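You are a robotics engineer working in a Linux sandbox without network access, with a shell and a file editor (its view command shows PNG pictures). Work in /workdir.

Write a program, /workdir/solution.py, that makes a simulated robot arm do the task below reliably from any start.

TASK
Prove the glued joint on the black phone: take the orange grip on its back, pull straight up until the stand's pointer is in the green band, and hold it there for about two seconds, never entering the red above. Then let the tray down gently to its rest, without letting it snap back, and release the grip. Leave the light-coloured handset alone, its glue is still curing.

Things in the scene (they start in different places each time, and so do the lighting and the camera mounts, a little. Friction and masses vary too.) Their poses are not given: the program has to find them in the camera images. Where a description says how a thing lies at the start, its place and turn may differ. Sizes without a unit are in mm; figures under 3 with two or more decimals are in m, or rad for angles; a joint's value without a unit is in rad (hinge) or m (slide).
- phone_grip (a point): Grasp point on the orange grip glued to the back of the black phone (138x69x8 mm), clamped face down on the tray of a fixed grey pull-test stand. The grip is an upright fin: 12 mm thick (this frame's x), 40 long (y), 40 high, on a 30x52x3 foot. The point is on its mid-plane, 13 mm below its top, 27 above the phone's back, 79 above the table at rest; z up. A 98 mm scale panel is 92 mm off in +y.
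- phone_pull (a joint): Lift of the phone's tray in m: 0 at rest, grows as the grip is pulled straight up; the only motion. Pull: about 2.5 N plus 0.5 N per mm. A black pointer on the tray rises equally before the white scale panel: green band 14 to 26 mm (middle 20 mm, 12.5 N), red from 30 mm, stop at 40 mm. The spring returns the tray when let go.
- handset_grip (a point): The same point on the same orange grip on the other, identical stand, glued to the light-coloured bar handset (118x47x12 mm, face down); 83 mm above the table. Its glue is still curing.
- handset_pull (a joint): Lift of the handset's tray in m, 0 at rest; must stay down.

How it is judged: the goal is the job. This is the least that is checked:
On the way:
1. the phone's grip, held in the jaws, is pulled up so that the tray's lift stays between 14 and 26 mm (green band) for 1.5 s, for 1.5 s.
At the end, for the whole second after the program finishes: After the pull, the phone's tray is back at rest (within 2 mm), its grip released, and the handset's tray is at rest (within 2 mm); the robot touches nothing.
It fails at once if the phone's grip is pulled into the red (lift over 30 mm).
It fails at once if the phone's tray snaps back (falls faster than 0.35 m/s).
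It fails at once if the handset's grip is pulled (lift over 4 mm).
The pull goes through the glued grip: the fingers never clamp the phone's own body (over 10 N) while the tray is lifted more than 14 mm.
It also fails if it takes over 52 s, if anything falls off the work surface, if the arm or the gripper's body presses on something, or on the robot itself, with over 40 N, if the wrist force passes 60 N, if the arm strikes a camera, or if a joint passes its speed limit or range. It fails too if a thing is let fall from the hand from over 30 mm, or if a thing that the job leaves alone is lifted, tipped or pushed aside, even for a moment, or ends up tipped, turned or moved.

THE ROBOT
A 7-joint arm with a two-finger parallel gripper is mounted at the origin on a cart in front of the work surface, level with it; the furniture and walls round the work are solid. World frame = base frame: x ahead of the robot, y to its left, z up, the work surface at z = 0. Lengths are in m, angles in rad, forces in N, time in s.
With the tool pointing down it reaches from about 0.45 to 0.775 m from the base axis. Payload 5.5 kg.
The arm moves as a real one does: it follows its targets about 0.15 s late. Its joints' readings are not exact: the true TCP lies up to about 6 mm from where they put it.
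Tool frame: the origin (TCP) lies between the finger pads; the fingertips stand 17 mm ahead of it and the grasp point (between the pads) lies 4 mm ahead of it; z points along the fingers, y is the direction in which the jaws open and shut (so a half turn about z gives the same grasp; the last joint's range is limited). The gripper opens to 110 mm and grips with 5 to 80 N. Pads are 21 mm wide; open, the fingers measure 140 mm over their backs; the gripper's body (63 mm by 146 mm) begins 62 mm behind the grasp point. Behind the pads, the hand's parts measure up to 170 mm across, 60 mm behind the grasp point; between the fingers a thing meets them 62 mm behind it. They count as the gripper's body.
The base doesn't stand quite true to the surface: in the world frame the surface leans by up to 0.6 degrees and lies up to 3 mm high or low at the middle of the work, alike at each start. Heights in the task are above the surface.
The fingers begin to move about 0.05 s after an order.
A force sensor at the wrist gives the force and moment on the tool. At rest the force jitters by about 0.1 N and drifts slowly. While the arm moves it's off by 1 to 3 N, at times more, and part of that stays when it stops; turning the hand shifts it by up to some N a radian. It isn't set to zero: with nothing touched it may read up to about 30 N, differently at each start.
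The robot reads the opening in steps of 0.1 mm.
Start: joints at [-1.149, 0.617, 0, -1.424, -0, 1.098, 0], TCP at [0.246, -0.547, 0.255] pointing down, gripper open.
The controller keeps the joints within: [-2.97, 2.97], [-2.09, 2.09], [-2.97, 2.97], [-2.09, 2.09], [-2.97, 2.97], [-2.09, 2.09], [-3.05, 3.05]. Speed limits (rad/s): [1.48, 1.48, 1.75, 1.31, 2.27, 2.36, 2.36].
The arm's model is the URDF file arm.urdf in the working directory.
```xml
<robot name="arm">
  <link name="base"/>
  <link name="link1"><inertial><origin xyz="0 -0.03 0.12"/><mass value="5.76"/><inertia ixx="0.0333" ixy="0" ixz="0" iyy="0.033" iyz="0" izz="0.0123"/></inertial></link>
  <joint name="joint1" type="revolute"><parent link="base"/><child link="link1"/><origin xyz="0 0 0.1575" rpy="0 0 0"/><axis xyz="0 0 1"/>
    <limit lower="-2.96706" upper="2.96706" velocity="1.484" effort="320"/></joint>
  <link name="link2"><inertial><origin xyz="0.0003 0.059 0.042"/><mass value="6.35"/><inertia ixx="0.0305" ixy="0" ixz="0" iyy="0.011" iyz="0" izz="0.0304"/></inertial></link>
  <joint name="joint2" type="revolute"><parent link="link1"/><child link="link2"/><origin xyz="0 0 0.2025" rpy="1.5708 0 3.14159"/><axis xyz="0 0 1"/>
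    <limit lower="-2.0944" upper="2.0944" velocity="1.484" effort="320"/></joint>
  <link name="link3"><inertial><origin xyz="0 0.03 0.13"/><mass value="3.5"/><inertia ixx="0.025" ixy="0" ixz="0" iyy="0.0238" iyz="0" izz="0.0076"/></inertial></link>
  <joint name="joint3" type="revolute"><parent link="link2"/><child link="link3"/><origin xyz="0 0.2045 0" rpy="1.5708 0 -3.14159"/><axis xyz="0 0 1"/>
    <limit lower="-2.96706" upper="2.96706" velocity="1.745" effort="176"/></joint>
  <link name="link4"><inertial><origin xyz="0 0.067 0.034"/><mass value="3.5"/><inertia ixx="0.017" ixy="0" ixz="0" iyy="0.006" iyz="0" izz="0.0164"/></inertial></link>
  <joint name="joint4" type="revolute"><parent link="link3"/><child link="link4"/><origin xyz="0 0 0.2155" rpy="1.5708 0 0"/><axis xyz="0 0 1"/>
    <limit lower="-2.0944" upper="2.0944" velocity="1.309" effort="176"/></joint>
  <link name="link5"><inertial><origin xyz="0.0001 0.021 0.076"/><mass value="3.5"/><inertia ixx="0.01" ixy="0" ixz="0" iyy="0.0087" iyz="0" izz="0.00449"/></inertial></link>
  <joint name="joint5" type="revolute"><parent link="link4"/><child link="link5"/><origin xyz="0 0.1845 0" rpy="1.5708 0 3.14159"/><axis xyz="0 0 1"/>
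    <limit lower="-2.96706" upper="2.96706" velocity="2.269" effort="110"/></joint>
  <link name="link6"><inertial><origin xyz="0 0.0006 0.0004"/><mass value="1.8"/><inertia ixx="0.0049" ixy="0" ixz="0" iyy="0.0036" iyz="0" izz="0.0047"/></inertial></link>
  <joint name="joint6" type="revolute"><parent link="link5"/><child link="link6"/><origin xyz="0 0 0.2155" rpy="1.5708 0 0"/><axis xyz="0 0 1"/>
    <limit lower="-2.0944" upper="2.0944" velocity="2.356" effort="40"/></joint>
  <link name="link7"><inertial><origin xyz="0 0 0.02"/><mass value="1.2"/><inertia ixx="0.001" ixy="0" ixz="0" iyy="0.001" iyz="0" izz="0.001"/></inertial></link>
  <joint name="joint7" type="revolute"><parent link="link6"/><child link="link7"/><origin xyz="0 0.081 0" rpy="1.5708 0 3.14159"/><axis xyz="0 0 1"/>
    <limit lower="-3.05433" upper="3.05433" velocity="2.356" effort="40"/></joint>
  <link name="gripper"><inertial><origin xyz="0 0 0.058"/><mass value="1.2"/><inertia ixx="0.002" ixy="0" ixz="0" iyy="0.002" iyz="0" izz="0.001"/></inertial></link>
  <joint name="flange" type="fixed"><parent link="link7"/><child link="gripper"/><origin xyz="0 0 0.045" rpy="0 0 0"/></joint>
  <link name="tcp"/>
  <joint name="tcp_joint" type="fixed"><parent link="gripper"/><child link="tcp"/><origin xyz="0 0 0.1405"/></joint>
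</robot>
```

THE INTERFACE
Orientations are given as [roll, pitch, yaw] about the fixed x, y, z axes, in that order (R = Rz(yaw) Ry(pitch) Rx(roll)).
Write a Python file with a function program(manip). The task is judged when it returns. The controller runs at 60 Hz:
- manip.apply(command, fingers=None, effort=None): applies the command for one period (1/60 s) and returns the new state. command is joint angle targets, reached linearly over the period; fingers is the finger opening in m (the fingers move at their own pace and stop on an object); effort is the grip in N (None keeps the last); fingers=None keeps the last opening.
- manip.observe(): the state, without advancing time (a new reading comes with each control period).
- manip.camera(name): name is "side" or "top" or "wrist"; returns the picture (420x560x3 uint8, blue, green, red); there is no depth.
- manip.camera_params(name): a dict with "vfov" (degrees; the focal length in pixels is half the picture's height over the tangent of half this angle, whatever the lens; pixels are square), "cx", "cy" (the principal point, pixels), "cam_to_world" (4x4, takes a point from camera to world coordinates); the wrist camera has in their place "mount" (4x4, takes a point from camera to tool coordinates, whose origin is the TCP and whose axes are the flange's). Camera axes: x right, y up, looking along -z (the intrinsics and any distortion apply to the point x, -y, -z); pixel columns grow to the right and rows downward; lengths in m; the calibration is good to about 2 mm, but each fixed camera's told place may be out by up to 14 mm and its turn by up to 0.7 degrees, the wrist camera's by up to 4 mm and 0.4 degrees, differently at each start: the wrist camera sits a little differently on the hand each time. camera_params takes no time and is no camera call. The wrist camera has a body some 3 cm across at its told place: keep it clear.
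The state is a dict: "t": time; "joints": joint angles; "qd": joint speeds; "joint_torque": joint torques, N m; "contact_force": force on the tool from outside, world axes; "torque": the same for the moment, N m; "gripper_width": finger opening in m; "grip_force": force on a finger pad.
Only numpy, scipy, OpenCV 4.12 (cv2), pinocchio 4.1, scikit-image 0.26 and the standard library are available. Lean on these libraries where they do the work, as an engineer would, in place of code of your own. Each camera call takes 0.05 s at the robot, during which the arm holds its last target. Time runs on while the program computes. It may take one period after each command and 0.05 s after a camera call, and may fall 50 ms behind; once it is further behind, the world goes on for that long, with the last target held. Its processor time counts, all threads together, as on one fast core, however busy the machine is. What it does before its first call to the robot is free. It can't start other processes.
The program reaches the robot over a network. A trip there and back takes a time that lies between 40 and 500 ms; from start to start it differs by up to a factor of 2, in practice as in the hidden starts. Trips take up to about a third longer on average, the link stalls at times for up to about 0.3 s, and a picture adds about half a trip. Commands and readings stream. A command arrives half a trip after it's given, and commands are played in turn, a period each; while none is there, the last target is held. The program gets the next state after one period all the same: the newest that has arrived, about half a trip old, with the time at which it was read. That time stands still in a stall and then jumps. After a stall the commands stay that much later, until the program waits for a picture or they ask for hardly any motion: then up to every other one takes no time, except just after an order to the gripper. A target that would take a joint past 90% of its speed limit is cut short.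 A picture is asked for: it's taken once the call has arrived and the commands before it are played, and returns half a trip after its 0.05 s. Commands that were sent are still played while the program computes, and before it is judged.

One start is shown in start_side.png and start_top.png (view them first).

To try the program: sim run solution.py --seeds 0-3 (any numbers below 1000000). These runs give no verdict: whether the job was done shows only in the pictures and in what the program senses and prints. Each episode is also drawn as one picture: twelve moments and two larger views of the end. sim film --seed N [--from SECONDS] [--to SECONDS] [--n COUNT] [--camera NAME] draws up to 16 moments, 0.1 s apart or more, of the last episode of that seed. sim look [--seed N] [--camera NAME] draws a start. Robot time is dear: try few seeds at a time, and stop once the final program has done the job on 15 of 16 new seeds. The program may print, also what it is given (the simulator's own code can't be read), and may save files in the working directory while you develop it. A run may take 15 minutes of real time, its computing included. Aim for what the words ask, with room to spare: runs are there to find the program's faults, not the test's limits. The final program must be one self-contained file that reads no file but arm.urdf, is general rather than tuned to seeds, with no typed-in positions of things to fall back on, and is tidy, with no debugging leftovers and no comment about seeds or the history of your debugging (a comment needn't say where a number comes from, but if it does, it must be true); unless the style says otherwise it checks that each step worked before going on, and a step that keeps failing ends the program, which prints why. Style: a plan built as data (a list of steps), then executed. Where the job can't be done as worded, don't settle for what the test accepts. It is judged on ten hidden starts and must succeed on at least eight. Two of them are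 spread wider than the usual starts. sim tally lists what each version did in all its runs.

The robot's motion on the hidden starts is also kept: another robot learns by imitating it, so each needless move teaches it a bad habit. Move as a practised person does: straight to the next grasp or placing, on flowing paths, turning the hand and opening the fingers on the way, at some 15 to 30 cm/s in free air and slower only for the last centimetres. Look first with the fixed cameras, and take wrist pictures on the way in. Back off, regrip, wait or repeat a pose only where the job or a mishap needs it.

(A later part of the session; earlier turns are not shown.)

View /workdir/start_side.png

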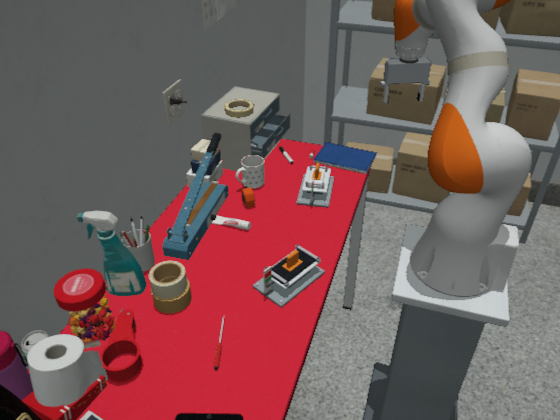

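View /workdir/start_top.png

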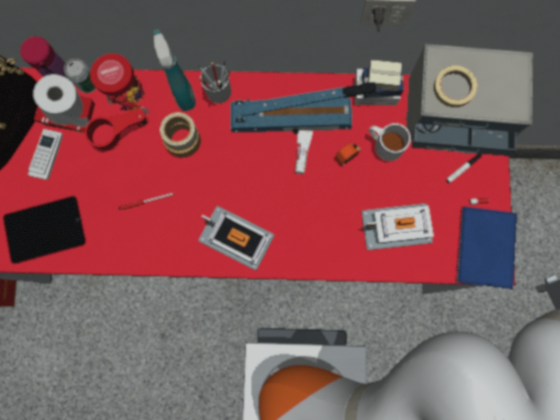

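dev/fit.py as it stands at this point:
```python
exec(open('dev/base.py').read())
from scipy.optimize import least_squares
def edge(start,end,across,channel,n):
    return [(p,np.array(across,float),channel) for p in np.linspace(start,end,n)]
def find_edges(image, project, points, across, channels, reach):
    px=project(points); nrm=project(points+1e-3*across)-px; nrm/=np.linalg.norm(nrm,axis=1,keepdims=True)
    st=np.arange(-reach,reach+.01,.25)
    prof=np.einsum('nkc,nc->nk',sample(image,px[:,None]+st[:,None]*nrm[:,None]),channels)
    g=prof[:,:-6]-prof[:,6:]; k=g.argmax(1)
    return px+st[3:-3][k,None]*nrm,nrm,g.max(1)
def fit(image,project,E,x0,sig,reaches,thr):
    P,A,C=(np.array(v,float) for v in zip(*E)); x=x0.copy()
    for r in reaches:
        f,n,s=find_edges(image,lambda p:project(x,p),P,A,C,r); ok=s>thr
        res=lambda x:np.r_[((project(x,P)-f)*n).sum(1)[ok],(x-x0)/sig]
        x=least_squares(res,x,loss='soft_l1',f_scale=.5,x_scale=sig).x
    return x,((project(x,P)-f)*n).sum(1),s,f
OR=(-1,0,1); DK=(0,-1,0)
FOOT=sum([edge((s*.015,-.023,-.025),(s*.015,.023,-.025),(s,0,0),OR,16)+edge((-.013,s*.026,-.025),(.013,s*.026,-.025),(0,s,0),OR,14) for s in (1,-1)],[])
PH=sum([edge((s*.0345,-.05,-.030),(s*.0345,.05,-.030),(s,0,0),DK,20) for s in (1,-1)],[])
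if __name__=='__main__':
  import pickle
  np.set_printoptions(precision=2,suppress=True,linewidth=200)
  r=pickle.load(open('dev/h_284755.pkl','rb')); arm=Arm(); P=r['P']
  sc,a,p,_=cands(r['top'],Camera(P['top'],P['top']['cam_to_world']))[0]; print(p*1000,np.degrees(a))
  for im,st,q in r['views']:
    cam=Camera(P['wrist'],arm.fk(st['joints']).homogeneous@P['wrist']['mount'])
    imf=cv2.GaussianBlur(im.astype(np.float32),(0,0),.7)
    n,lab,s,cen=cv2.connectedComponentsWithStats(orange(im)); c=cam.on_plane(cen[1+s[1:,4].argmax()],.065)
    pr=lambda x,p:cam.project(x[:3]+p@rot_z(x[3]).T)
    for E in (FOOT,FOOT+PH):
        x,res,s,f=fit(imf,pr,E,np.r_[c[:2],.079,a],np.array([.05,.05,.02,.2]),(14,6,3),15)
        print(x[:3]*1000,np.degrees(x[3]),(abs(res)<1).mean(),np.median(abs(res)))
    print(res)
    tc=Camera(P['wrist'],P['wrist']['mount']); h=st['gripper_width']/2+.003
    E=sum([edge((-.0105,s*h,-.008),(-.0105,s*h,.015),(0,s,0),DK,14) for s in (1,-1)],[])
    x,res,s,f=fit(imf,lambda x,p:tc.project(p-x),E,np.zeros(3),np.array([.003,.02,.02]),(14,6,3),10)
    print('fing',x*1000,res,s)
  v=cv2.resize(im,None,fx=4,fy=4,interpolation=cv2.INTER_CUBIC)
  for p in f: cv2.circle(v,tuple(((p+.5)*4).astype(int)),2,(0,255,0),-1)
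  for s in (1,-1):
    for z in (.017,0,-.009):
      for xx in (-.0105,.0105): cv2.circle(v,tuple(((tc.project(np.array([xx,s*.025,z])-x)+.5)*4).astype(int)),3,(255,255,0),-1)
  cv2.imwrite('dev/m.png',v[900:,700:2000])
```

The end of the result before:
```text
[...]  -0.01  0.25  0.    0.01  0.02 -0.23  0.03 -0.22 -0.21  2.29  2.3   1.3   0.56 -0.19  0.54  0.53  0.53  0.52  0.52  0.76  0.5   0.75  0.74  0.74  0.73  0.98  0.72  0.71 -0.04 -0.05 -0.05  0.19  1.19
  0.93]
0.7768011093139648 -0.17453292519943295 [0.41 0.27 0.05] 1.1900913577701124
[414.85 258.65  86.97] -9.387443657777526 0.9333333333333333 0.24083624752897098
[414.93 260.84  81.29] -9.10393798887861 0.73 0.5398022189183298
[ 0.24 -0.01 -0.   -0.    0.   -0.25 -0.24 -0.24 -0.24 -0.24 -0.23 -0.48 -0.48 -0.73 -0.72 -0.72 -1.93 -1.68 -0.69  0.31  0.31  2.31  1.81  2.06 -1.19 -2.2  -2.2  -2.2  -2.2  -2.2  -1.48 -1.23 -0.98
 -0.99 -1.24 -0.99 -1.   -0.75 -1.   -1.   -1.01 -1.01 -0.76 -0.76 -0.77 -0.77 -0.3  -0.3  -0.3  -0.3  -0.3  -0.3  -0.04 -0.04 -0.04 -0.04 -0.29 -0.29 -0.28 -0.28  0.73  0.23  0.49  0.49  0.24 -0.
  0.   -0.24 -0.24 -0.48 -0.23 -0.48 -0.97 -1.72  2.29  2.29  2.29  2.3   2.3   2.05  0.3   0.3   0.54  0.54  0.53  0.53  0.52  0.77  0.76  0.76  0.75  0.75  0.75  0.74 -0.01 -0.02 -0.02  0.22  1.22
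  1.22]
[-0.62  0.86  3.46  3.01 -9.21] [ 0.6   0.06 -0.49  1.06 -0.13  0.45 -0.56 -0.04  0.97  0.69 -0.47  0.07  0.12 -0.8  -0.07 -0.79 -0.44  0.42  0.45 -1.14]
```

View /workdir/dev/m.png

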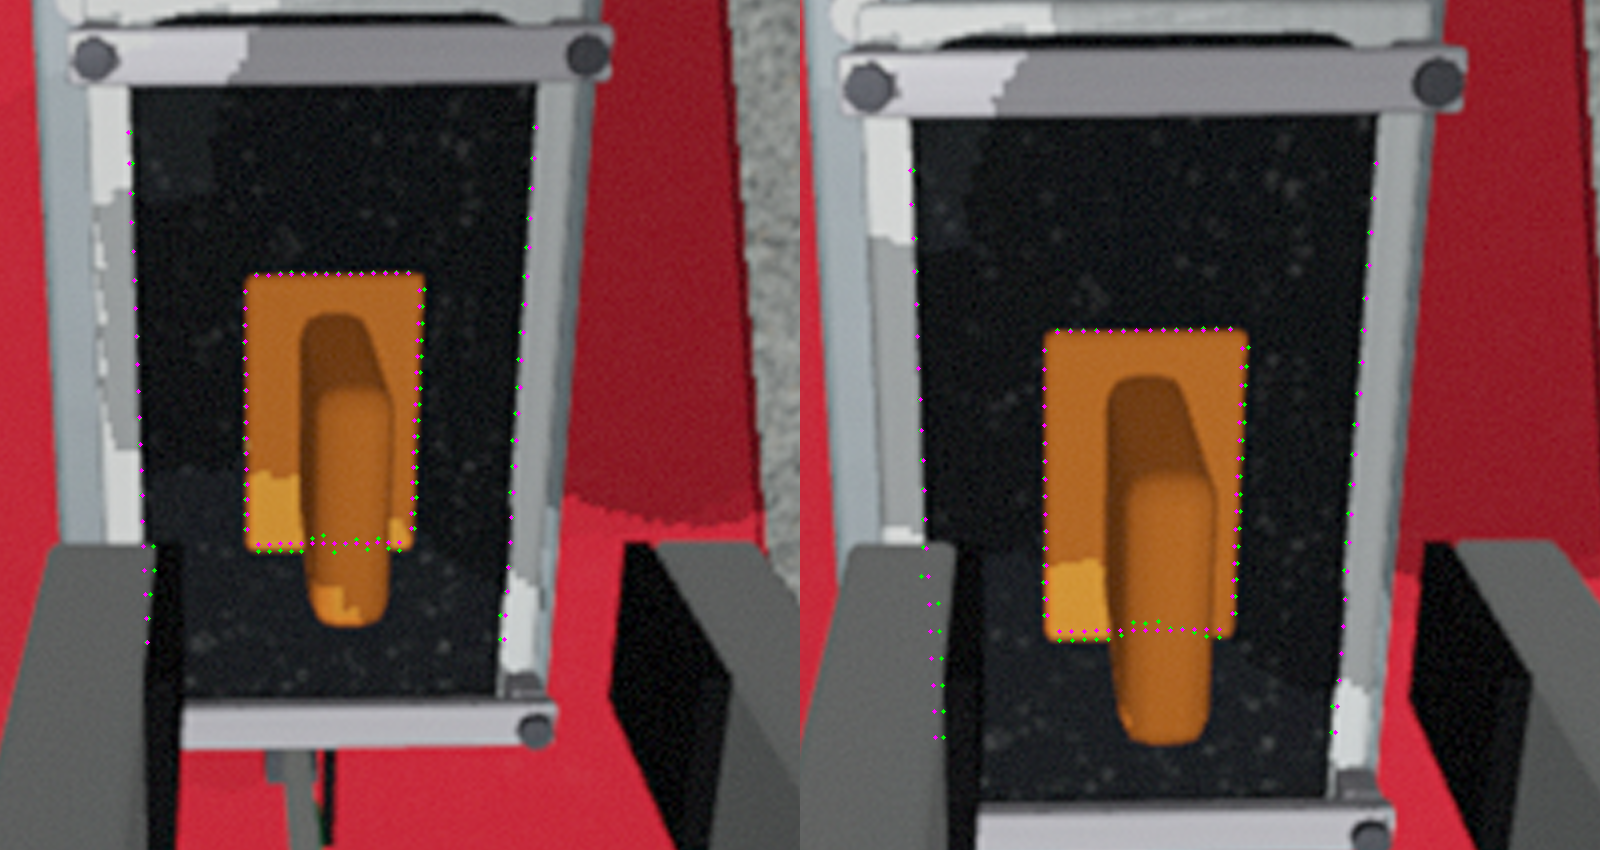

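```bash
cd /workdir; cat > solution.py <<'E'
"""Pull-test the grip glued to the black phone.

The top camera finds the phone and one wrist picture on the way in places its grip exactly.
The grip is pulled to the middle of the green band, held, let down and released.
"""
import cv2
import numpy as np
import pinocchio as pin
from scipy.optimize import least_squares

cv2.setNumThreads(1)

PERIOD = 1 / 60
ARM_LAG = 0.15
UP = np.array([0.0, 0.0, 1.0])

# The stand. The grip's frame has its origin at the grasp point, x across the fin and z up.
GRIP_HEIGHT = 0.079
FIN_THICKNESS = 0.012
FOOT_HALF = (0.015, 0.026)
FOOT_Z = -0.025
PHONE_HALF_WIDTH = 0.0345
PHONE_Z = -0.030
TEST_LIFT = 0.020
PRELOAD, SPRING_RATE = 2.5, 500.0

# The hand.
GRASP_AHEAD = 0.004
PAD_HALF_WIDTH = 0.0105
PAD_THICKNESS = 0.003
VIEW_OPENING = 0.056
NEAR_OPENING = 0.036
GRIP_EFFORT = 40.0

# Motion.
VIEW_RISE = 0.085
CRUISE_SPEED = 0.28
JOINT_SPEED_SHARE = 0.7
JOINT_MARGIN = 0.01
TRIES = 3

# Weights on blue, green and red that are higher inside an outline than outside it.
ORANGE = (-1, 0, 1)
DARK = (0, -1, 0)


class StepFailed(Exception):
    """A step's check did not pass."""


def require(condition, reason):
    if not condition:
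        raise StepFailed(reason)


def rot_z(angle):
    return pin.rpy.rpyToMatrix(0.0, 0.0, float(angle))


# ---------------------------------------------------------------- vision

class Camera:
    """A pinhole camera with the given 4x4 pose."""

    def __init__(self, params, pose, rows=420):
        self.focal = rows / 2 / np.tan(np.radians(params["vfov"]) / 2)
        self.centre = np.array([params["cx"], params["cy"]])
        self.axes = np.asarray(pose)[:3, :3] * [1, -1, -1]
        self.position = np.asarray(pose)[:3, 3]

    def project(self, points):
        local = (points - self.position) @ self.axes
        return self.centre + self.focal * local[..., :2] / local[..., 2:]

    def at_height(self, pixel, z):
        ray = self.axes @ np.append((pixel - self.centre) / self.focal, 1.0)
        return self.position + ray * (z - self.position[2]) / ray[2]


def sample(image, pixels):
    return cv2.remap(image, pixels.astype(np.float32), None, cv2.INTER_LINEAR)


def find_phone(image, camera, yaws):
    """Rough [x, y, z, yaw] of the orange grip that lies on a black back inside a light rim."""
    x, y = (axis.ravel() for axis in np.mgrid[-0.040:0.041:0.004, -0.068:0.069:0.004])
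    template = np.full((x.size, 3), 190, np.float32)
    template[(abs(x) < PHONE_HALF_WIDTH) & (abs(y) < 0.058)] = 35
    template[(abs(x) < FOOT_HALF[0]) & (abs(y) < FOOT_HALF[1])] = (45, 115, 200)
    flat = np.column_stack([x, y, np.full(x.size, FOOT_Z)])
    grids = np.array([flat @ rot_z(yaw).T for yaw in yaws])

    orange = cv2.inRange(cv2.cvtColor(image, cv2.COLOR_BGR2HSV), (8, 90, 40), (25, 255, 255))
    _, _, stats, centroids = cv2.connectedComponentsWithStats(orange)
    best_score, best_pose = 0.0, None
    for pixels, centroid in zip(stats[1:, cv2.CC_STAT_AREA], centroids[1:]):
        point = camera.at_height(centroid, GRIP_HEIGHT + FOOT_Z / 2)
        area = pixels * (np.linalg.norm(point - camera.position) / camera.focal) ** 2
        if not 0.4 < area / (4 * np.prod(FOOT_HALF)) < 2.5:
            continue
        point[2] = GRIP_HEIGHT
        patches = sample(image, camera.project(point + grids)).astype(np.float32)
        scores = cv2.matchTemplate(patches, template[None], cv2.TM_CCOEFF_NORMED).ravel()
        if scores.max() > best_score:
            best_score, best_pose = scores.max(), np.append(point, yaws[scores.argmax()])
    require(best_score > 0.5, f"no orange grip on a black phone in view (match {best_score:.2f})")
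    return best_pose


def edge(start, end, outward, colour, count):
    """Points along a model's edge, each with its outward direction and the colour inside it."""
    return [(point, outward, colour) for point in np.linspace(start, end, count)]


def fit_edges(image, edges, project, guess, spread):
    """Adjust the parameters of project(parameters, points) until the edges lie on the image's.

    Returns the parameters and the share of the edge points that were found where they belong.
    """
    points, outward, colours = (np.array(column, float) for column in zip(*edges))
    smooth = cv2.GaussianBlur(image.astype(np.float32), (0, 0), 0.7)
    fitted = guess
    for reach in (16, 10, 5, 3):
        pixels = project(fitted, points)
        normals = project(fitted, points + 1e-3 * outward) - pixels
        normals /= np.linalg.norm(normals, axis=1, keepdims=True)
        steps = np.arange(-reach, reach + 0.1, 0.25)
        profiles = sample(smooth, pixels[:, None] + steps[:, None] * normals[:, None])
        profiles = np.einsum("nkc,nc->nk", profiles, colours)
        drops = profiles[:, :-6] - profiles[:, 6:]
        found = pixels + steps[3:-3][drops.argmax(axis=1), None] * normals
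        sharp = drops.max(axis=1) > 10

        def misses(parameters):
            return ((project(parameters, points) - found) * normals).sum(axis=1)[sharp]

        fitted = least_squares(lambda p: np.append(misses(p), (p - guess) / spread), fitted,
                               loss="soft_l1", x_scale=spread, ftol=1e-4).x
    return fitted, (abs(misses(fitted)) < 2).sum() / len(points)


def correct_mount(image, params, opening):
    """The wrist camera's mount, shifted so that the pads' backs appear where they are."""
    camera = Camera(params, params["mount"])
    back = opening / 2 + PAD_THICKNESS
    edges = []
    for side in (1, -1):
        edges += edge((-PAD_HALF_WIDTH, side * back, -0.005), (-PAD_HALF_WIDTH, side * back, 0.009),
                      (0, side, 0), DARK, 12)
    shift, share = fit_edges(image, edges,
                             lambda xy, points: camera.project(points - np.append(xy, 0.0)),
                             np.zeros(2), np.full(2, 0.003))
    require(share > 0.7, "the fingers are not clear in the wrist picture")
    mount = np.array(params["mount"], float)
    mount[:2, 3] += shift
    return mount


def fit_grip(image, camera, guess):
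    """Exact [x, y, z, yaw] of the grip, from the outlines of its foot and of the phone."""
    half_x, half_y = FOOT_HALF
    edges = []
    for side in (1, -1):
        edges += edge((side * half_x, -0.022, FOOT_Z), (side * half_x, 0.022, FOOT_Z),
                      (side, 0, 0), ORANGE, 12)
        edges += edge((-0.013, side * half_y, FOOT_Z), (0.013, side * half_y, FOOT_Z),
                      (0, side, 0), ORANGE, 12)
        edges += edge((side * PHONE_HALF_WIDTH, -0.048, PHONE_Z),
                      (side * PHONE_HALF_WIDTH, 0.048, PHONE_Z), (side, 0, 0), DARK, 20)
    pose, share = fit_edges(image, edges,
                            lambda p, points: camera.project(p[:3] + points @ rot_z(p[3]).T),
                            guess, np.array([0.02, 0.02, 0.01, 0.1]))
    require(share > 0.55, f"the grip's outline does not fit the wrist picture ({share:.0%})")
    return pose


# ---------------------------------------------------------------- motion

def ease(fraction):
    """Minimum-jerk progress from 0 to 1."""
    s = np.clip(fraction, 0.0, 1.0)
    return s ** 3 * (10 - 15 * s + 6 * s ** 2)


def ticks(seconds):
    """The share of a duration that has passed at the end of each control period."""
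    count = max(1, round(seconds / PERIOD))
    return np.arange(1, count + 1) / count


def cruise(seconds, ramp=0.6):
    """Progress per period of a move that takes `seconds` at full speed, with smooth ramps."""
    speed = np.convolve(np.ones(len(ticks(seconds))), np.hanning(len(ticks(ramp)) + 2)[1:-1])
    return np.cumsum(speed) / speed.sum()


class Arm:
    """The arm with its tool pointing down. A pose is the TCP's [x, y, z, yaw]."""

    MOVING_JOINTS = [0, 1, 3, 5, 6]

    def __init__(self, manip):
        self.manip = manip
        self.model = pin.buildModelFromUrdf("arm.urdf")
        self.data = self.model.createData()
        self.tcp = self.model.getFrameId("tcp")
        self.state = manip.observe()
        self.target = np.array(self.state["joints"], float)
        self.pose = self.measured_pose()

    def frame(self, joints):
        pin.framesForwardKinematics(self.model, self.data, np.asarray(joints, float))
        return self.data.oMf[self.tcp].copy()

    def measured_pose(self):
        frame = self.frame(self.state["joints"])
        return np.append(frame.translation, np.arctan2(frame.rotation[1, 0], frame.rotation[0, 0]))

    def solve(self, pose, seed):
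        rotation = rot_z(pose[3]) @ np.diag([1.0, -1.0, -1.0])
        joints = seed.copy()
        for _ in range(30):
            frame = self.frame(joints)
            error = np.append(pose[:3] - frame.translation, pin.log3(rotation @ frame.rotation.T))
            jacobian = pin.computeFrameJacobian(self.model, self.data, joints, self.tcp,
                                                pin.LOCAL_WORLD_ALIGNED)
            step = np.linalg.lstsq(jacobian[:, self.MOVING_JOINTS], error, rcond=None)[0]
            joints[self.MOVING_JOINTS] += step
            if abs(step).max() < 1e-4:
                break
        require(abs(error).max() < 5e-3
                and np.all(abs(joints) < self.model.upperPositionLimit - JOINT_MARGIN),
                f"the pose {pose.round(3)} is out of reach")
        return joints

    def send(self, fingers=None):
        self.state = self.manip.apply(self.target, fingers=fingers, effort=GRIP_EFFORT)

    def follow(self, poses, fingers=None, watch=None):
        """Play one pose per period, calling watch() after each."""
        for pose in poses:
            self.target, self.pose = self.solve(pose, self.target), pose
            self.send(fingers)
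            if watch:
                watch()

    def move_by(self, offset, seconds, fingers=None, watch=None):
        path = self.pose + np.outer(ease(ticks(seconds)), np.append(offset, 0.0))
        self.follow(path, fingers, watch)

    def dwell(self, seconds, fingers=None):
        for _ in ticks(seconds):
            self.send(fingers)

    def wait_for(self, condition, reason, fingers=None, timeout=2.5):
        for _ in ticks(timeout):
            if condition():
                return
            self.send(fingers)
        raise StepFailed(reason)

    def arrived(self, tolerance):
        return np.linalg.norm(self.measured_pose()[:3] - self.pose[:3]) < tolerance

    def picture(self, name):
        image = self.manip.camera(name)
        self.state = self.manip.observe()
        return image


# ---------------------------------------------------------------- the job

class PullTest:
    """The steps of the job and what they find out."""

    def __init__(self, manip):
        self.arm = Arm(manip)
        self.top = manip.camera_params("top")
        self.wrist = manip.camera_params("wrist")
        self.grip = None
        self.mount = None

    def grasp_pose(self, rise=0.0):
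        """The pose with the jaws across the fin, turned the nearer way from the hand's yaw."""
        turn = (self.grip[3] - self.arm.pose[3]) % np.pi - np.pi / 2
        return np.append(self.grip[:3] + (GRASP_AHEAD + rise) * UP, self.arm.pose[3] + turn)

    def wrist_camera(self):
        return Camera(self.wrist, self.arm.frame(self.arm.state["joints"]).homogeneous @ self.mount)

    def find_from_above(self):
        camera = Camera(self.top, self.top["cam_to_world"])
        self.grip = find_phone(self.arm.picture("top"), camera, np.radians(np.arange(-90, 90, 3)))

    def swing_over(self):
        arm = self.arm
        start, goal = (np.array([np.hypot(*p[:2]), np.arctan2(p[1], p[0]), p[2], p[3]])
                       for p in (arm.pose, self.grasp_pose(VIEW_RISE)))
        change = goal - start
        last_joint = arm.target[6] + change[1] - change[3]
        if abs(last_joint) > arm.model.upperPositionLimit[6] - 0.15:
            change[3] += np.copysign(np.pi, last_joint)
        length = np.linalg.norm(change[:3] * [1, max(start[0], goal[0]), 1])
        seconds = max(length / CRUISE_SPEED,
                      abs(change[1] - change[3]) / (JOINT_SPEED_SHARE * arm.model.velocityLimit[6]))
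        radius, bearing, z, yaw = (start + np.outer(cruise(seconds), change)).T
        arm.follow(np.column_stack([radius * np.cos(bearing), radius * np.sin(bearing), z, yaw]),
                   VIEW_OPENING)
        arm.dwell(ARM_LAG)

    def sight_grip(self):
        image = self.arm.picture("wrist")
        self.mount = correct_mount(image, self.wrist, self.arm.state["gripper_width"])
        camera = self.wrist_camera()
        rough = find_phone(image, camera, self.grip[3] + np.radians(np.arange(-9, 10, 3)))
        self.grip = fit_grip(image, camera, rough)
        print(rough, self.grip, self.mount[:3, 3] - self.wrist["mount"][:3, 3])

    def descend(self):
        arm = self.arm
        time = ticks(1.1)
        sideways, down = ease(time / 0.6), ease(time)
        progress = np.column_stack([sideways, sideways, down, sideways])
        arm.follow(arm.pose + progress * (self.grasp_pose() - arm.pose), NEAR_OPENING)
        arm.dwell(0.5)
        arm.picture("wrist")

    def close(self):
        self.arm.dwell(1.0, 0.0)
        self.arm.picture("wrist")

    def pull(self):
        self.arm.move_by(TEST_LIFT * UP, 1.0)
        self.arm.dwell(1.0)
        self.arm.picture("wrist")
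        self.arm.picture("side")
        self.arm.dwell(0.8)
        self.arm.move_by(-TEST_LIFT * UP, 1.2)
        self.arm.dwell(0.6)
        self.arm.picture("wrist")
        self.arm.dwell(0.7, NEAR_OPENING)
        self.arm.move_by(0.05 * UP, 0.7)


def program(manip):
    t = PullTest(manip)
    t.find_from_above(); t.swing_over(); t.sight_grip(); t.descend(); t.close(); t.pull()
E
cat > dev/rec.py <<'E'

import pickle
_program = program
class _Rec:
    def __init__(s,m): s.m=m; s.log=[]; s.pics=[]
    def apply(s,c,fingers=None,effort=None):
        st=s.m.apply(c,fingers=fingers,effort=effort); s.log.append((np.array(c),fingers,st)); return st
    def observe(s): return s.m.observe()
    def camera_params(s,n): return s.m.camera_params(n)
    def camera(s,n):
        im=s.m.camera(n); s.pics.append((n,im,s.m.observe(),len(s.log))); return im
def program(manip):
    r=_Rec(manip); P={n:manip.camera_params(n) for n in ("top","side","wrist")}
    try: _program(r)
    finally:
        f='dev/r_%06d.pkl'%(abs(P['top']['cam_to_world'][:3,3].sum())*1e6%1e6); print(f)
        pickle.dump(dict(P=P,log=r.log,pics=r.pics),open(f,'wb'))
E
cat solution.py dev/rec.py > dev/run.py; sim run dev/run.py --seeds 1,6,20
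```

```text
seed 1: ran (13.65 s, 0.06 s of it while the program computed)
  peaks (forces smoothed over 0.04 s; joint_speed as a share of its limit): {'wrist_N': 27.94, 'joint_speed': 0.31}
  printed:
    [ 0.55673121 -0.24666824  0.079       0.41887902] [ 0.5560068  -0.24454859  0.08044613  0.40394199] [-0.01030208 -0.00297461  0.        ]
    dev/r_744378.pkl
seed 6: stopped at 4.90 s: the program stopped with an error, or used up its computing time (4.9 s, 0.07 s of it while the program computed)
  peaks (forces smoothed over 0.04 s; joint_speed as a share of its limit): {'wrist_N': 3.59, 'joint_speed': 0.31}
  printed:
    Traceback (most recent call last):
      File "/workdir/dev/run.py", line 361, in program
        try: _program(r)
             ~~~~~~~~^^^
      File "/workdir/dev/run.py", line 347, in program
        t.find_from_above(); t.swing_over(); t.sight_grip(); t.descend(); t.close(); t.pull()
                                             ~~~~~~~~~~~~^^
      File "/workdir/dev/run.py", line 313, in sight_grip
        self.mount = correct_mount(image, self.wrist, self.arm.state["gripper_width"])
                     ~~~~~~~~~~~~~^^^^^^^^^^^^^^^^^^^^^^^^^^^^^^^^^^^^^^^^^^^^^^^^^^^^
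      File "/workdir/dev/run.py", line 153, in correct_mount
        require(share > 0.7, "the fingers are not clear in the wrist picture")
        ~~~~~~~^^^^^^^^^^^^^^^^^^^^^^^^^^^^^^^^^^^^^^^^^^^^^^^^^^^^^^^^^^^^^^^
      File "/workdir/dev/run.py", line 53, in require
        raise StepFailed(reason)
    program.StepFailed: the fingers are not clear in the wrist picture
    dev/r_740226.pkl
seed 20: stopped at 2.96 s: the program stopped with an error, or used up its computing time (2.96 s, 0.06 s of it while the program computed)
  peaks (forces smoothed over 0.04 s; joint_speed as a share of its limit): {'wrist_N': 3.47, 'joint_speed': 0.31}
  printed:
    Traceback (most recent call last):
      File "/workdir/dev/run.py", line 361, in program
        try: _program(r)
             ~~~~~~~~^^^
      File "/workdir/dev/run.py", line 347, in program
        t.find_from_above(); t.swing_over(); t.sight_grip(); t.descend(); t.close(); t.pull()
                                             ~~~~~~~~~~~~^^
      File "/workdir/dev/run.py", line 313, in sight_grip
        self.mount = correct_mount(image, self.wrist, self.arm.state["gripper_width"])
                     ~~~~~~~~~~~~~^^^^^^^^^^^^^^^^^^^^^^^^^^^^^^^^^^^^^^^^^^^^^^^^^^^^
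      File "/workdir/dev/run.py", line 153, in correct_mount
        require(share > 0.7, "the fingers are not clear in the wrist picture")
        ~~~~~~~^^^^^^^^^^^^^^^^^^^^^^^^^^^^^^^^^^^^^^^^^^^^^^^^^^^^^^^^^^^^^^^
      File "/workdir/dev/run.py", line 53, in require
        raise StepFailed(reason)
    program.StepFailed: the fingers are not clear in the wrist picture
    dev/r_790277.pkl
seed 1 drawn, picture: /workdir/pics/film_7_1.png
seed 6 drawn, picture: /workdir/pics/film_7_6.png
seed 20 drawn, picture: /workdir/pics/film_7_20.png
3 run
```

```bash
cd /workdir; cat > dev/show.py <<'E'
import sys,pickle,cv2,numpy as np
sys.path.insert(0,'.')
import solution as S
np.set_printoptions(precision=2,suppress=True,linewidth=200)
class M:
    def observe(s): return dict(joints=np.zeros(7))
arm=S.Arm(M())
def load(k): return pickle.load(open(f'dev/r_{k}.pkl','rb'))
def trace(r,a=0,step=6):
    f0=r['log'][0][2]['contact_force']
    for i in range(a,len(r['log']),step):
        c,fi,st=r['log'][i]; T=arm.frame(st['joints']); C=arm.frame(c)
        print(i,'%.2f'%st['t'],'cmd z %.2f'%(C.translation[2]*1e3),'z %.2f'%(T.translation[2]*1e3),'err',(T.translation-C.translation)@C.rotation*1e3,'F',(st['contact_force']-f0)@C.rotation,fi,'w %.1f g %.1f'%(st['gripper_width']*1e3,st['grip_force']))
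E
python3 -c "
exec(open('dev/show.py').read())
ims=[]
for k in (740226,790277,744378):
    for n,im,st,i in load(k)['pics']:
        if n=='wrist': ims.append(cv2.resize(im[120:400,190:440],None,fx=2,fy=2,interpolation=cv2.INTER_CUBIC)); print(im[288,245:265,1],im[288,385:410,1])
ims.append(ims[-1]*0)
cv2.imwrite('dev/m.png',np.vstack([np.hstack(ims[:4]),np.hstack(ims[4:8])]))
r=load(744378); trace(r,r['pics'][1][3])
"
```

View /workdir/dev/m.png

```text
[92 94 91 94 95 92 93 97 93 83 51 14  3  9  9 10 13  1 16 27] [32 18  5  1  6  0  5  4  7  4 11 11 10 17  6 15 15  9 25 65 89 90 94 94 92]
[176 177 177 177 177 181 183 154  61  35  37  37  47  39  41  41  37  42  42  45] [ 23  28  21  20  23  23  22  21  17  29  24  31  32  30  29  27  56 114 142 147 158 172 177 176 178]
[130  99  25  11  29  21  24  23  20  18  15  31  31  27  33  29  36  31  31  28] [ 22  23  35  27  23  25  43  78 107 117 116 119 118 117 119 117 119 118 119 117 119 117 115 117 116]
[141 145 141 142 143 142 141 140 144 141 143 144 142 142 142 143 142 142 141 142] [117 116 115 117 117 117 119 117 117 121 111  90  54  31  38  35  38  43  40  39  32  38  38  36  42]
[118  40  17  16  29  20  22  27  24  21  18  24  24  26  27  26  23  24  18  28] [132 125  95  41  32  32  42  35  33  37  38  41  40  33  35  41  34  33  36  34  37  33  32  35  35]
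[116  37  20  25  22  26  27  24  30  23  26  25  22  25  21  27  28  27  20  23] [130 125  92  37  33  36  39  39  39  35  37  36  37  32  36  38  35  39  39  38  38  38  35  38  33]
[116  37  14  15  25  24  14  21  30  27  30  25  26  24  21  31  23  25  31  34] [132 126  97  34  36  40  37  37  39  37  37  37  35  36  35  39  35  40  39  38  36  38  35  37  35]
144 2.78 cmd z 168.00 z 168.04 err [-0.13 -0.12 -0.04] F [ 0.24  0.04 -0.24] 0.036 w 56.0 g 0.0
150 2.88 cmd z 167.16 z 168.01 err [ 1.36 -0.53 -0.86] F [ 0.25 -0.02  0.15] 0.036 w 56.0 g 0.0
156 2.98 cmd z 163.35 z 167.96 err [ 6.76 -2.35 -4.61] F [ 0.5  -0.51 -0.02] 0.036 w 42.5 g 0.0
162 3.08 cmd z 155.68 z 167.03 err [ 14.12  -4.63 -11.35] F [ 0.89 -0.45 -0.1 ] 0.036 w 36.7 g 0.0
168 3.17 cmd z 144.48 z 164.17 err [ 19.4   -6.09 -19.69] F [ 0.39 -0.22 -0.64] 0.036 w 36.0 g 0.0
174 3.27 cmd z 130.96 z 157.85 err [ 18.64  -5.66 -26.89] F [ 0.52  0.73 -0.09] 0.036 w 36.0 g 0.0
180 3.38 cmd z 116.82 z 147.20 err [ 11.79  -3.51 -30.38] F [-1.55 -0.44 -0.12] 0.036 w 36.0 g 0.0
186 3.48 cmd z 103.90 z 135.80 err [  5.56  -1.63 -31.9 ] F [-0.72  0.61 -0.37] 0.036 w 36.0 g 0.0
192 3.58 cmd z 93.78 z 121.14 err [  1.62  -0.46 -27.36] F [-0.74 -0.41  1.52] 0.036 w 36.0 g 0.0
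198 3.67 cmd z 87.41 z 109.27 err [  0.51  -0.14 -21.86] F [ 0.2  -0.36  1.51] 0.036 w 36.0 g 0.0
204 3.77 cmd z 84.77 z 98.45 err [  0.16  -0.05 -13.68] F [0.57 0.63 0.87] 0.036 w 36.0 g 0.0
210 3.88 cmd z 84.45 z 90.81 err [ 0.09 -0.05 -6.36] F [ 0.49 -0.24  1.66] None w 36.0 g 0.0
216 3.96 cmd z 84.45 z 87.14 err [ 0.08 -0.06 -2.69] F [ 0.38 -0.31  1.5 ] None w 36.0 g 0.0
222 4.08 cmd z 84.45 z 85.04 err [ 0.04 -0.03 -0.59] F [ 0.14 -0.02  0.15] None w 36.0 g 0.0
228 4.17 cmd z 84.45 z 84.64 err [ 0.02 -0.01 -0.19] F [0.12 0.07 0.01] None w 36.0 g 0.0
234 4.27 cmd z 84.45 z 84.51 err [ 0.   -0.01 -0.06] F [ 0.09  0.07 -0.03] None w 36.0 g 0.0
240 4.56 cmd z 84.45 z 84.45 err [ 0. -0. -0.] F [0.26 0.04 0.05] 0.0 w 36.0 g 0.0
246 4.66 cmd z 84.45 z 84.45 err [ 0. -0. -0.] F [0.12 0.01 0.13] 0.0 w 36.0 g 0.0
252 4.77 cmd z 84.45 z 84.44 err [ 0.03 -0.1   0.01] F [ -5.84 -55.35 -17.07] 0.0 w 13.7 g 34.8
258 4.85 cmd z 84.45 z 84.37 err [-0.02 -1.54  0.07] F [  3.49 -21.96 -13.11] 0.0 w 12.1 g 39.9
264 4.96 cmd z 84.45 z 84.37 err [-0.01 -1.54  0.07] F [  3.52 -22.28 -13.11] 0.0 w 12.1 g 39.9
270 5.06 cmd z 84.45 z 84.37 err [-0.01 -1.54  0.08] F [  3.51 -22.14 -13.3 ] 0.0 w 12.1 g 39.9
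276 5.17 cmd z 84.45 z 84.37 err [-0.01 -1.54  0.07] F [  3.58 -22.25 -13.03] 0.0 w 12.1 g 39.9
282 5.26 cmd z 84.45 z 84.37 err [-0.01 -1.55  0.07] F [  3.6  -22.31 -13.31] 0.0 w 12.1 g 39.9
288 5.36 cmd z 84.45 z 84.37 err [-0.01 -1.55  0.07] F [  3.67 -22.27 -13.24] 0.0 w 12.1 g 39.9
294 5.45 cmd z 84.45 z 84.37 err [-0.01 -1.55  0.07] F [  3.6  -22.39 -13.24] 0.0 w 12.1 g 39.9
300 5.73 cmd z 84.45 z 84.37 err [ 0.   -1.56  0.08] F [  3.73 -22.38 -13.43] None w 12.1 g 39.9
306 5.84 cmd z 84.71 z 84.37 err [ 0.   -1.56  0.34] F [  3.6  -22.34 -13.45] None w 12.1 g 39.9
312 5.94 cmd z 85.88 z 84.38 err [ 0.   -1.56  1.5 ] F [  3.53 -22.23 -12.13] None w 12.1 g 39.9
318 6.04 cmd z 88.16 z 84.48 err [ 0.02 -1.57  3.68] F [  0.84 -19.87  -0.57] None w 12.1 g 39.9
324 6.15 cmd z 91.38 z 85.28 err [ 0.04 -1.58  6.1 ] F [ -0.33 -18.53   3.58] None w 12.1 g 39.9
330 6.25 cmd z 95.07 z 87.21 err [ 0.05 -1.6   7.86] F [ -0.06 -18.62   4.03] None w 12.1 g 39.9
336 6.34 cmd z 98.66 z 89.78 err [ 0.05 -1.62  8.88] F [ -0.28 -19.42   6.25] None w 12.1 g 39.9
342 6.44 cmd z 101.61 z 93.13 err [ 0.06 -1.64  8.48] F [ -0.69 -18.56   7.38] None w 12.1 g 39.9
348 6.54 cmd z 103.53 z 96.56 err [ 0.08 -1.67  6.97] F [ -0.59 -18.94   8.89] None w 12.1 g 39.9
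354 6.65 cmd z 104.34 z 99.79 err [ 0.09 -1.7   4.55] F [ -1.47 -19.2   10.29] None w 12.1 g 39.9
360 6.74 cmd z 104.45 z 101.76 err [ 0.1  -1.72  2.68] F [ -1.63 -19.29  10.83] None w 12.1 g 39.9
366 6.84 cmd z 104.45 z 102.98 err [ 0.1  -1.74  1.46] F [ -1.05 -19.01  12.19] None w 12.1 g 39.9
372 6.94 cmd z 104.45 z 103.44 err [ 0.11 -1.74  1.  ] F [ -1.3  -18.75  12.17] None w 12.1 g 39.9
378 7.05 cmd z 104.45 z 103.59 err [ 0.1  -1.74  0.85] F [ -1.68 -18.64  12.35] None w 12.1 g 39.9
384 7.14 cmd z 104.45 z 103.63 err [ 0.11 -1.74  0.82] F [ -1.62 -18.66  12.2 ] None w 12.1 g 39.9
390 7.23 cmd z 104.45 z 103.64 err [ 0.11 -1.74  0.8 ] F [ -1.69 -18.68  12.3 ] None w 12.1 g 39.9
396 7.35 cmd z 104.45 z 103.64 err [ 0.11 -1.74  0.8 ] F [ -1.69 -18.78  12.32] None w 12.1 g 39.9
402 7.44 cmd z 104.45 z 103.65 err [ 0.11 -1.74  0.8 ] F [ -1.65 -18.81  12.21] None w 12.1 g 39.9
408 7.54 cmd z 104.45 z 103.64 err [ 0.11 -1.74  0.8 ] F [ -1.67 -18.74  12.28] None w 12.1 g 39.9
414 7.65 cmd z 104.45 z 103.65 err [ 0.11 -1.74  0.8 ] F [ -1.65 -18.67  12.29] None w 12.1 g 39.9
420 8.10 cmd z 104.45 z 103.65 err [ 0.1  -1.74  0.8 ] F [ -1.64 -18.71  12.19] None w 12.1 g 39.9
426 8.19 cmd z 104.45 z 103.64 err [ 0.11 -1.74  0.8 ] F [ -1.5  -18.71  12.3 ] None w 12.1 g 39.9
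432 8.30 cmd z 104.45 z 103.65 err [ 0.1  -1.74  0.8 ] F [ -1.63 -18.7   12.16] None w 12.1 g 39.9
438 8.40 cmd z 104.45 z 103.64 err [ 0.11 -1.74  0.8 ] F [ -1.63 -18.61  12.19] None w 12.1 g 39.9
444 8.50 cmd z 104.45 z 103.65 err [ 0.1  -1.74  0.8 ] F [ -1.66 -18.53  12.2 ] None w 12.1 g 39.9
450 8.60 cmd z 104.45 z 103.64 err [ 0.11 -1.74  0.8 ] F [ -1.52 -18.7   12.28] None w 12.1 g 39.9
456 8.71 cmd z 104.45 z 103.65 err [ 0.11 -1.74  0.8 ] F [ -1.7  -18.73  12.26] None w 12.1 g 39.9
462 8.80 cmd z 104.45 z 103.65 err [ 0.11 -1.74  0.8 ] F [ -1.57 -18.78  12.33] None w 12.1 g 39.9
468 8.90 cmd z 104.45 z 103.64 err [ 0.11 -1.74  0.8 ] F [ -1.59 -18.64  12.1 ] None w 12.1 g 39.9
474 9.00 cmd z 104.29 z 103.65 err [ 0.1  -1.74  0.64] F [ -1.68 -18.7   12.15] None w 12.1 g 39.9
480 9.10 cmd z 103.56 z 103.64 err [ 0.1  -1.74 -0.07] F [ -1.48 -18.85  11.79] None w 12.1 g 39.9
486 9.20 cmd z 102.07 z 103.51 err [ 0.08 -1.72 -1.43] F [ -1.68 -18.47  11.52] None w 12.1 g 39.9
492 9.30 cmd z 99.83 z 102.93 err [ 0.08 -1.71 -3.11] F [ -1.42 -18.4   11.18] None w 12.1 g 39.9
498 9.40 cmd z 97.02 z 101.71 err [ 0.07 -1.7  -4.7 ] F [ -1.24 -18.86  10.86] None w 12.1 g 39.9
504 9.51 cmd z 93.93 z 99.61 err [ 0.06 -1.69 -5.68] F [ -1.38 -18.91   9.69] None w 12.1 g 39.9
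510 9.60 cmd z 90.89 z 97.29 err [ 0.05 -1.66 -6.4 ] F [ -0.67 -18.7    8.  ] None w 12.1 g 39.9
516 9.70 cmd z 88.24 z 94.42 err [ 0.04 -1.64 -6.18] F [ -1.33 -18.36   6.58] None w 12.1 g 39.9
522 9.80 cmd z 86.23 z 91.50 err [ 0.03 -1.62 -5.27] F [ -1.3  -18.84   4.64] None w 12.1 g 39.9
528 9.90 cmd z 85.01 z 88.83 err [ 0.03 -1.59 -3.82] F [ -0.92 -18.86   4.55] None w 12.1 g 39.9
534 9.99 cmd z 84.51 z 86.83 err [ 0.02 -1.58 -2.32] F [ -0.6  -18.66   3.91] None w 12.1 g 39.9
540 10.10 cmd z 84.45 z 85.20 err [ 0.01 -1.56 -0.75] F [ -0.75 -18.16   2.81] None w 12.1 g 39.9
546 10.20 cmd z 84.45 z 84.43 err [ 0.   -1.55  0.02] F [  0.94 -19.96  -6.01] None w 12.1 g 39.9
552 10.30 cmd z 84.45 z 84.39 err [-0.01 -1.54  0.06] F [  2.55 -21.47 -11.03] None w 12.1 g 39.9
558 10.40 cmd z 84.45 z 84.38 err [-0.02 -1.53  0.07] F [  3.15 -21.81 -12.42] None w 12.1 g 39.9
564 10.49 cmd z 84.45 z 84.38 err [-0.02 -1.53  0.07] F [  3.21 -22.11 -12.79] None w 12.1 g 39.9
570 10.60 cmd z 84.45 z 84.37 err [-0.02 -1.53  0.07] F [  3.12 -22.04 -13.02] None w 12.1 g 39.9
576 10.88 cmd z 84.45 z 84.37 err [-0.02 -1.54  0.07] F [  3.18 -22.07 -13.18] 0.036 w 12.1 g 39.9
582 10.97 cmd z 84.45 z 84.37 err [-0.02 -1.54  0.07] F [  3.29 -22.13 -13.32] 0.036 w 12.1 g 39.9
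588 11.08 cmd z 84.45 z 84.45 err [-0.07 -0.17 -0.01] F [ 0.23  0.14 -0.69] 0.036 w 28.6 g 0.0
594 11.18 cmd z 84.45 z 84.45 err [-0. -0. -0.] F [0.06 0.14 0.03] 0.036 w 35.1 g 0.0
600 11.29 cmd z 84.45 z 84.45 err [-0. -0. -0.] F [-0.05  0.25 -0.06] 0.036 w 35.9 g 0.0
606 11.38 cmd z 84.45 z 84.45 err [ 0.  0. -0.] F [-0.    0.21 -0.04] 0.036 w 35.9 g 0.0
612 11.48 cmd z 84.45 z 84.45 err [-0. -0. -0.] F [ 0.02  0.12 -0.07] 0.036 w 35.9 g 0.0
618 11.59 cmd z 84.45 z 84.45 err [-0.   -0.    0.01] F [-0.03  0.03 -0.01] None w 36.0 g 0.0
624 11.68 cmd z 86.22 z 84.45 err [-0.   -0.    1.77] F [-0.05  0.17 -0.07] None w 36.0 g 0.0
630 11.78 cmd z 93.24 z 84.58 err [ 0.01 -0.01  8.66] F [0.02 0.3  0.54] None w 36.0 g 0.0
636 11.88 cmd z 105.01 z 86.17 err [ 0.06 -0.05 18.83] F [ 0.52 -0.26  0.37] None w 36.0 g 0.0
642 11.99 cmd z 118.16 z 92.30 err [ 0.08 -0.07 25.86] F [-1.26  0.29  1.26] None w 36.0 g 0.0
648 12.08 cmd z 128.62 z 101.39 err [ 0.04 -0.03 27.24] F [0.   0.99 2.26] None w 36.0 g 0.0
654 12.18 cmd z 133.75 z 113.27 err [-0.05  0.05 20.48] F [ 0.55  0.02 -1.07] None w 36.0 g 0.0
```

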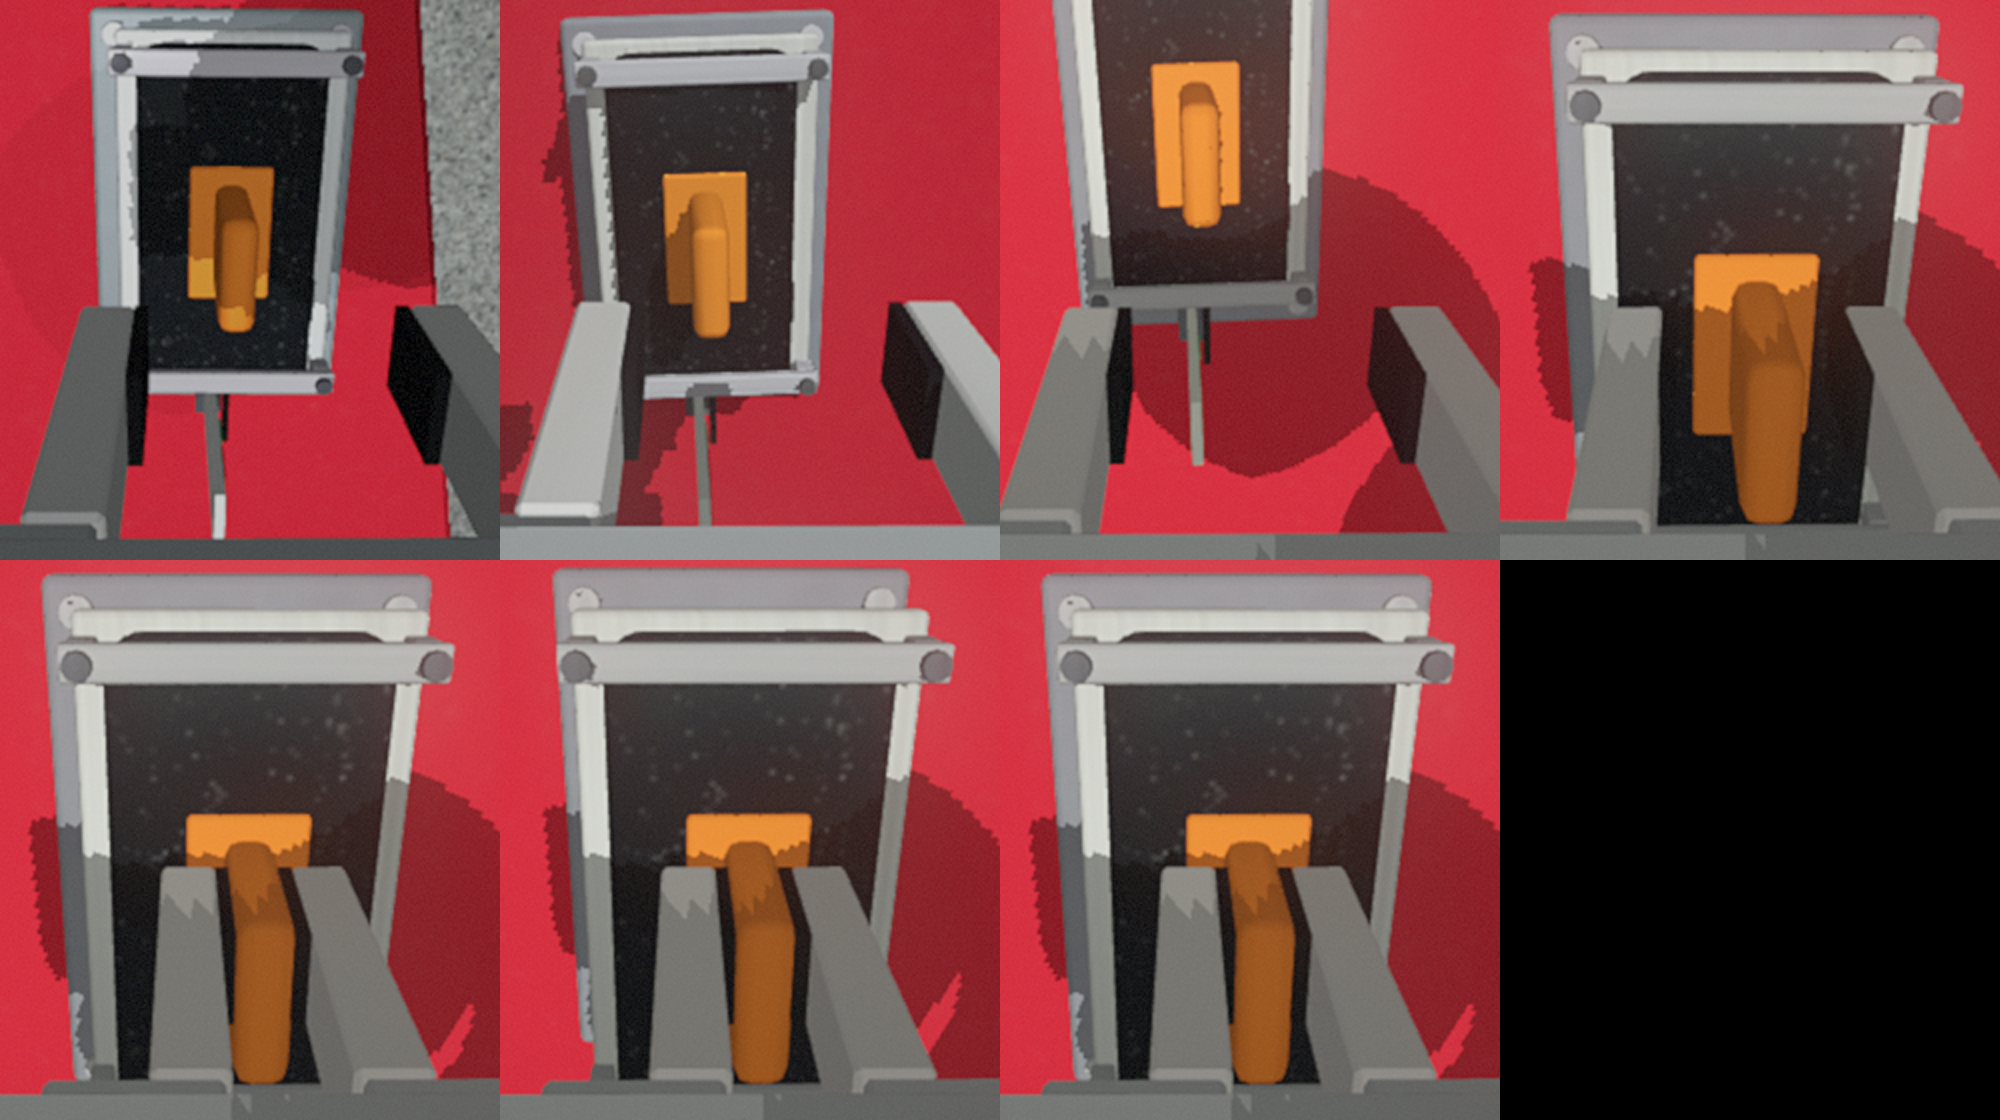

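```bash
cd /workdir; cat > dev/t2.py <<'E'
exec(open('dev/show.py').read())
vs=[]
for k in (740226,790277,744378):
    r=load(k); n,im,st,i=r['pics'][1]; P=r['P']['wrist']
    c=S.Camera(P,P['mount']); b=st['gripper_width']/2+.003; print(b)
    v=cv2.resize(im,None,fx=4,fy=4,interpolation=cv2.INTER_CUBIC)
    for s in (1,-1):
        for z in np.linspace(-.005,.009,8):
            cv2.circle(v,tuple(((c.project(np.array([-.0105,s*b,z]))+.5)*4).astype(int)),3,(0,255,0),-1)
        for z in (.017,-.009):
          for x in (-.0105,.0105):
            cv2.circle(v,tuple(((c.project(np.array([x,s*(b-.003),z]))+.5)*4).astype(int)),3,(255,255,0),-1)
    vs.append(v[1000:1450,800:1850])
cv2.imwrite('dev/m.png',np.vstack(vs))
E
python3 dev/t2.py
```

View /workdir/dev/m.png

```text
0.031016
0.031016
0.031016
```

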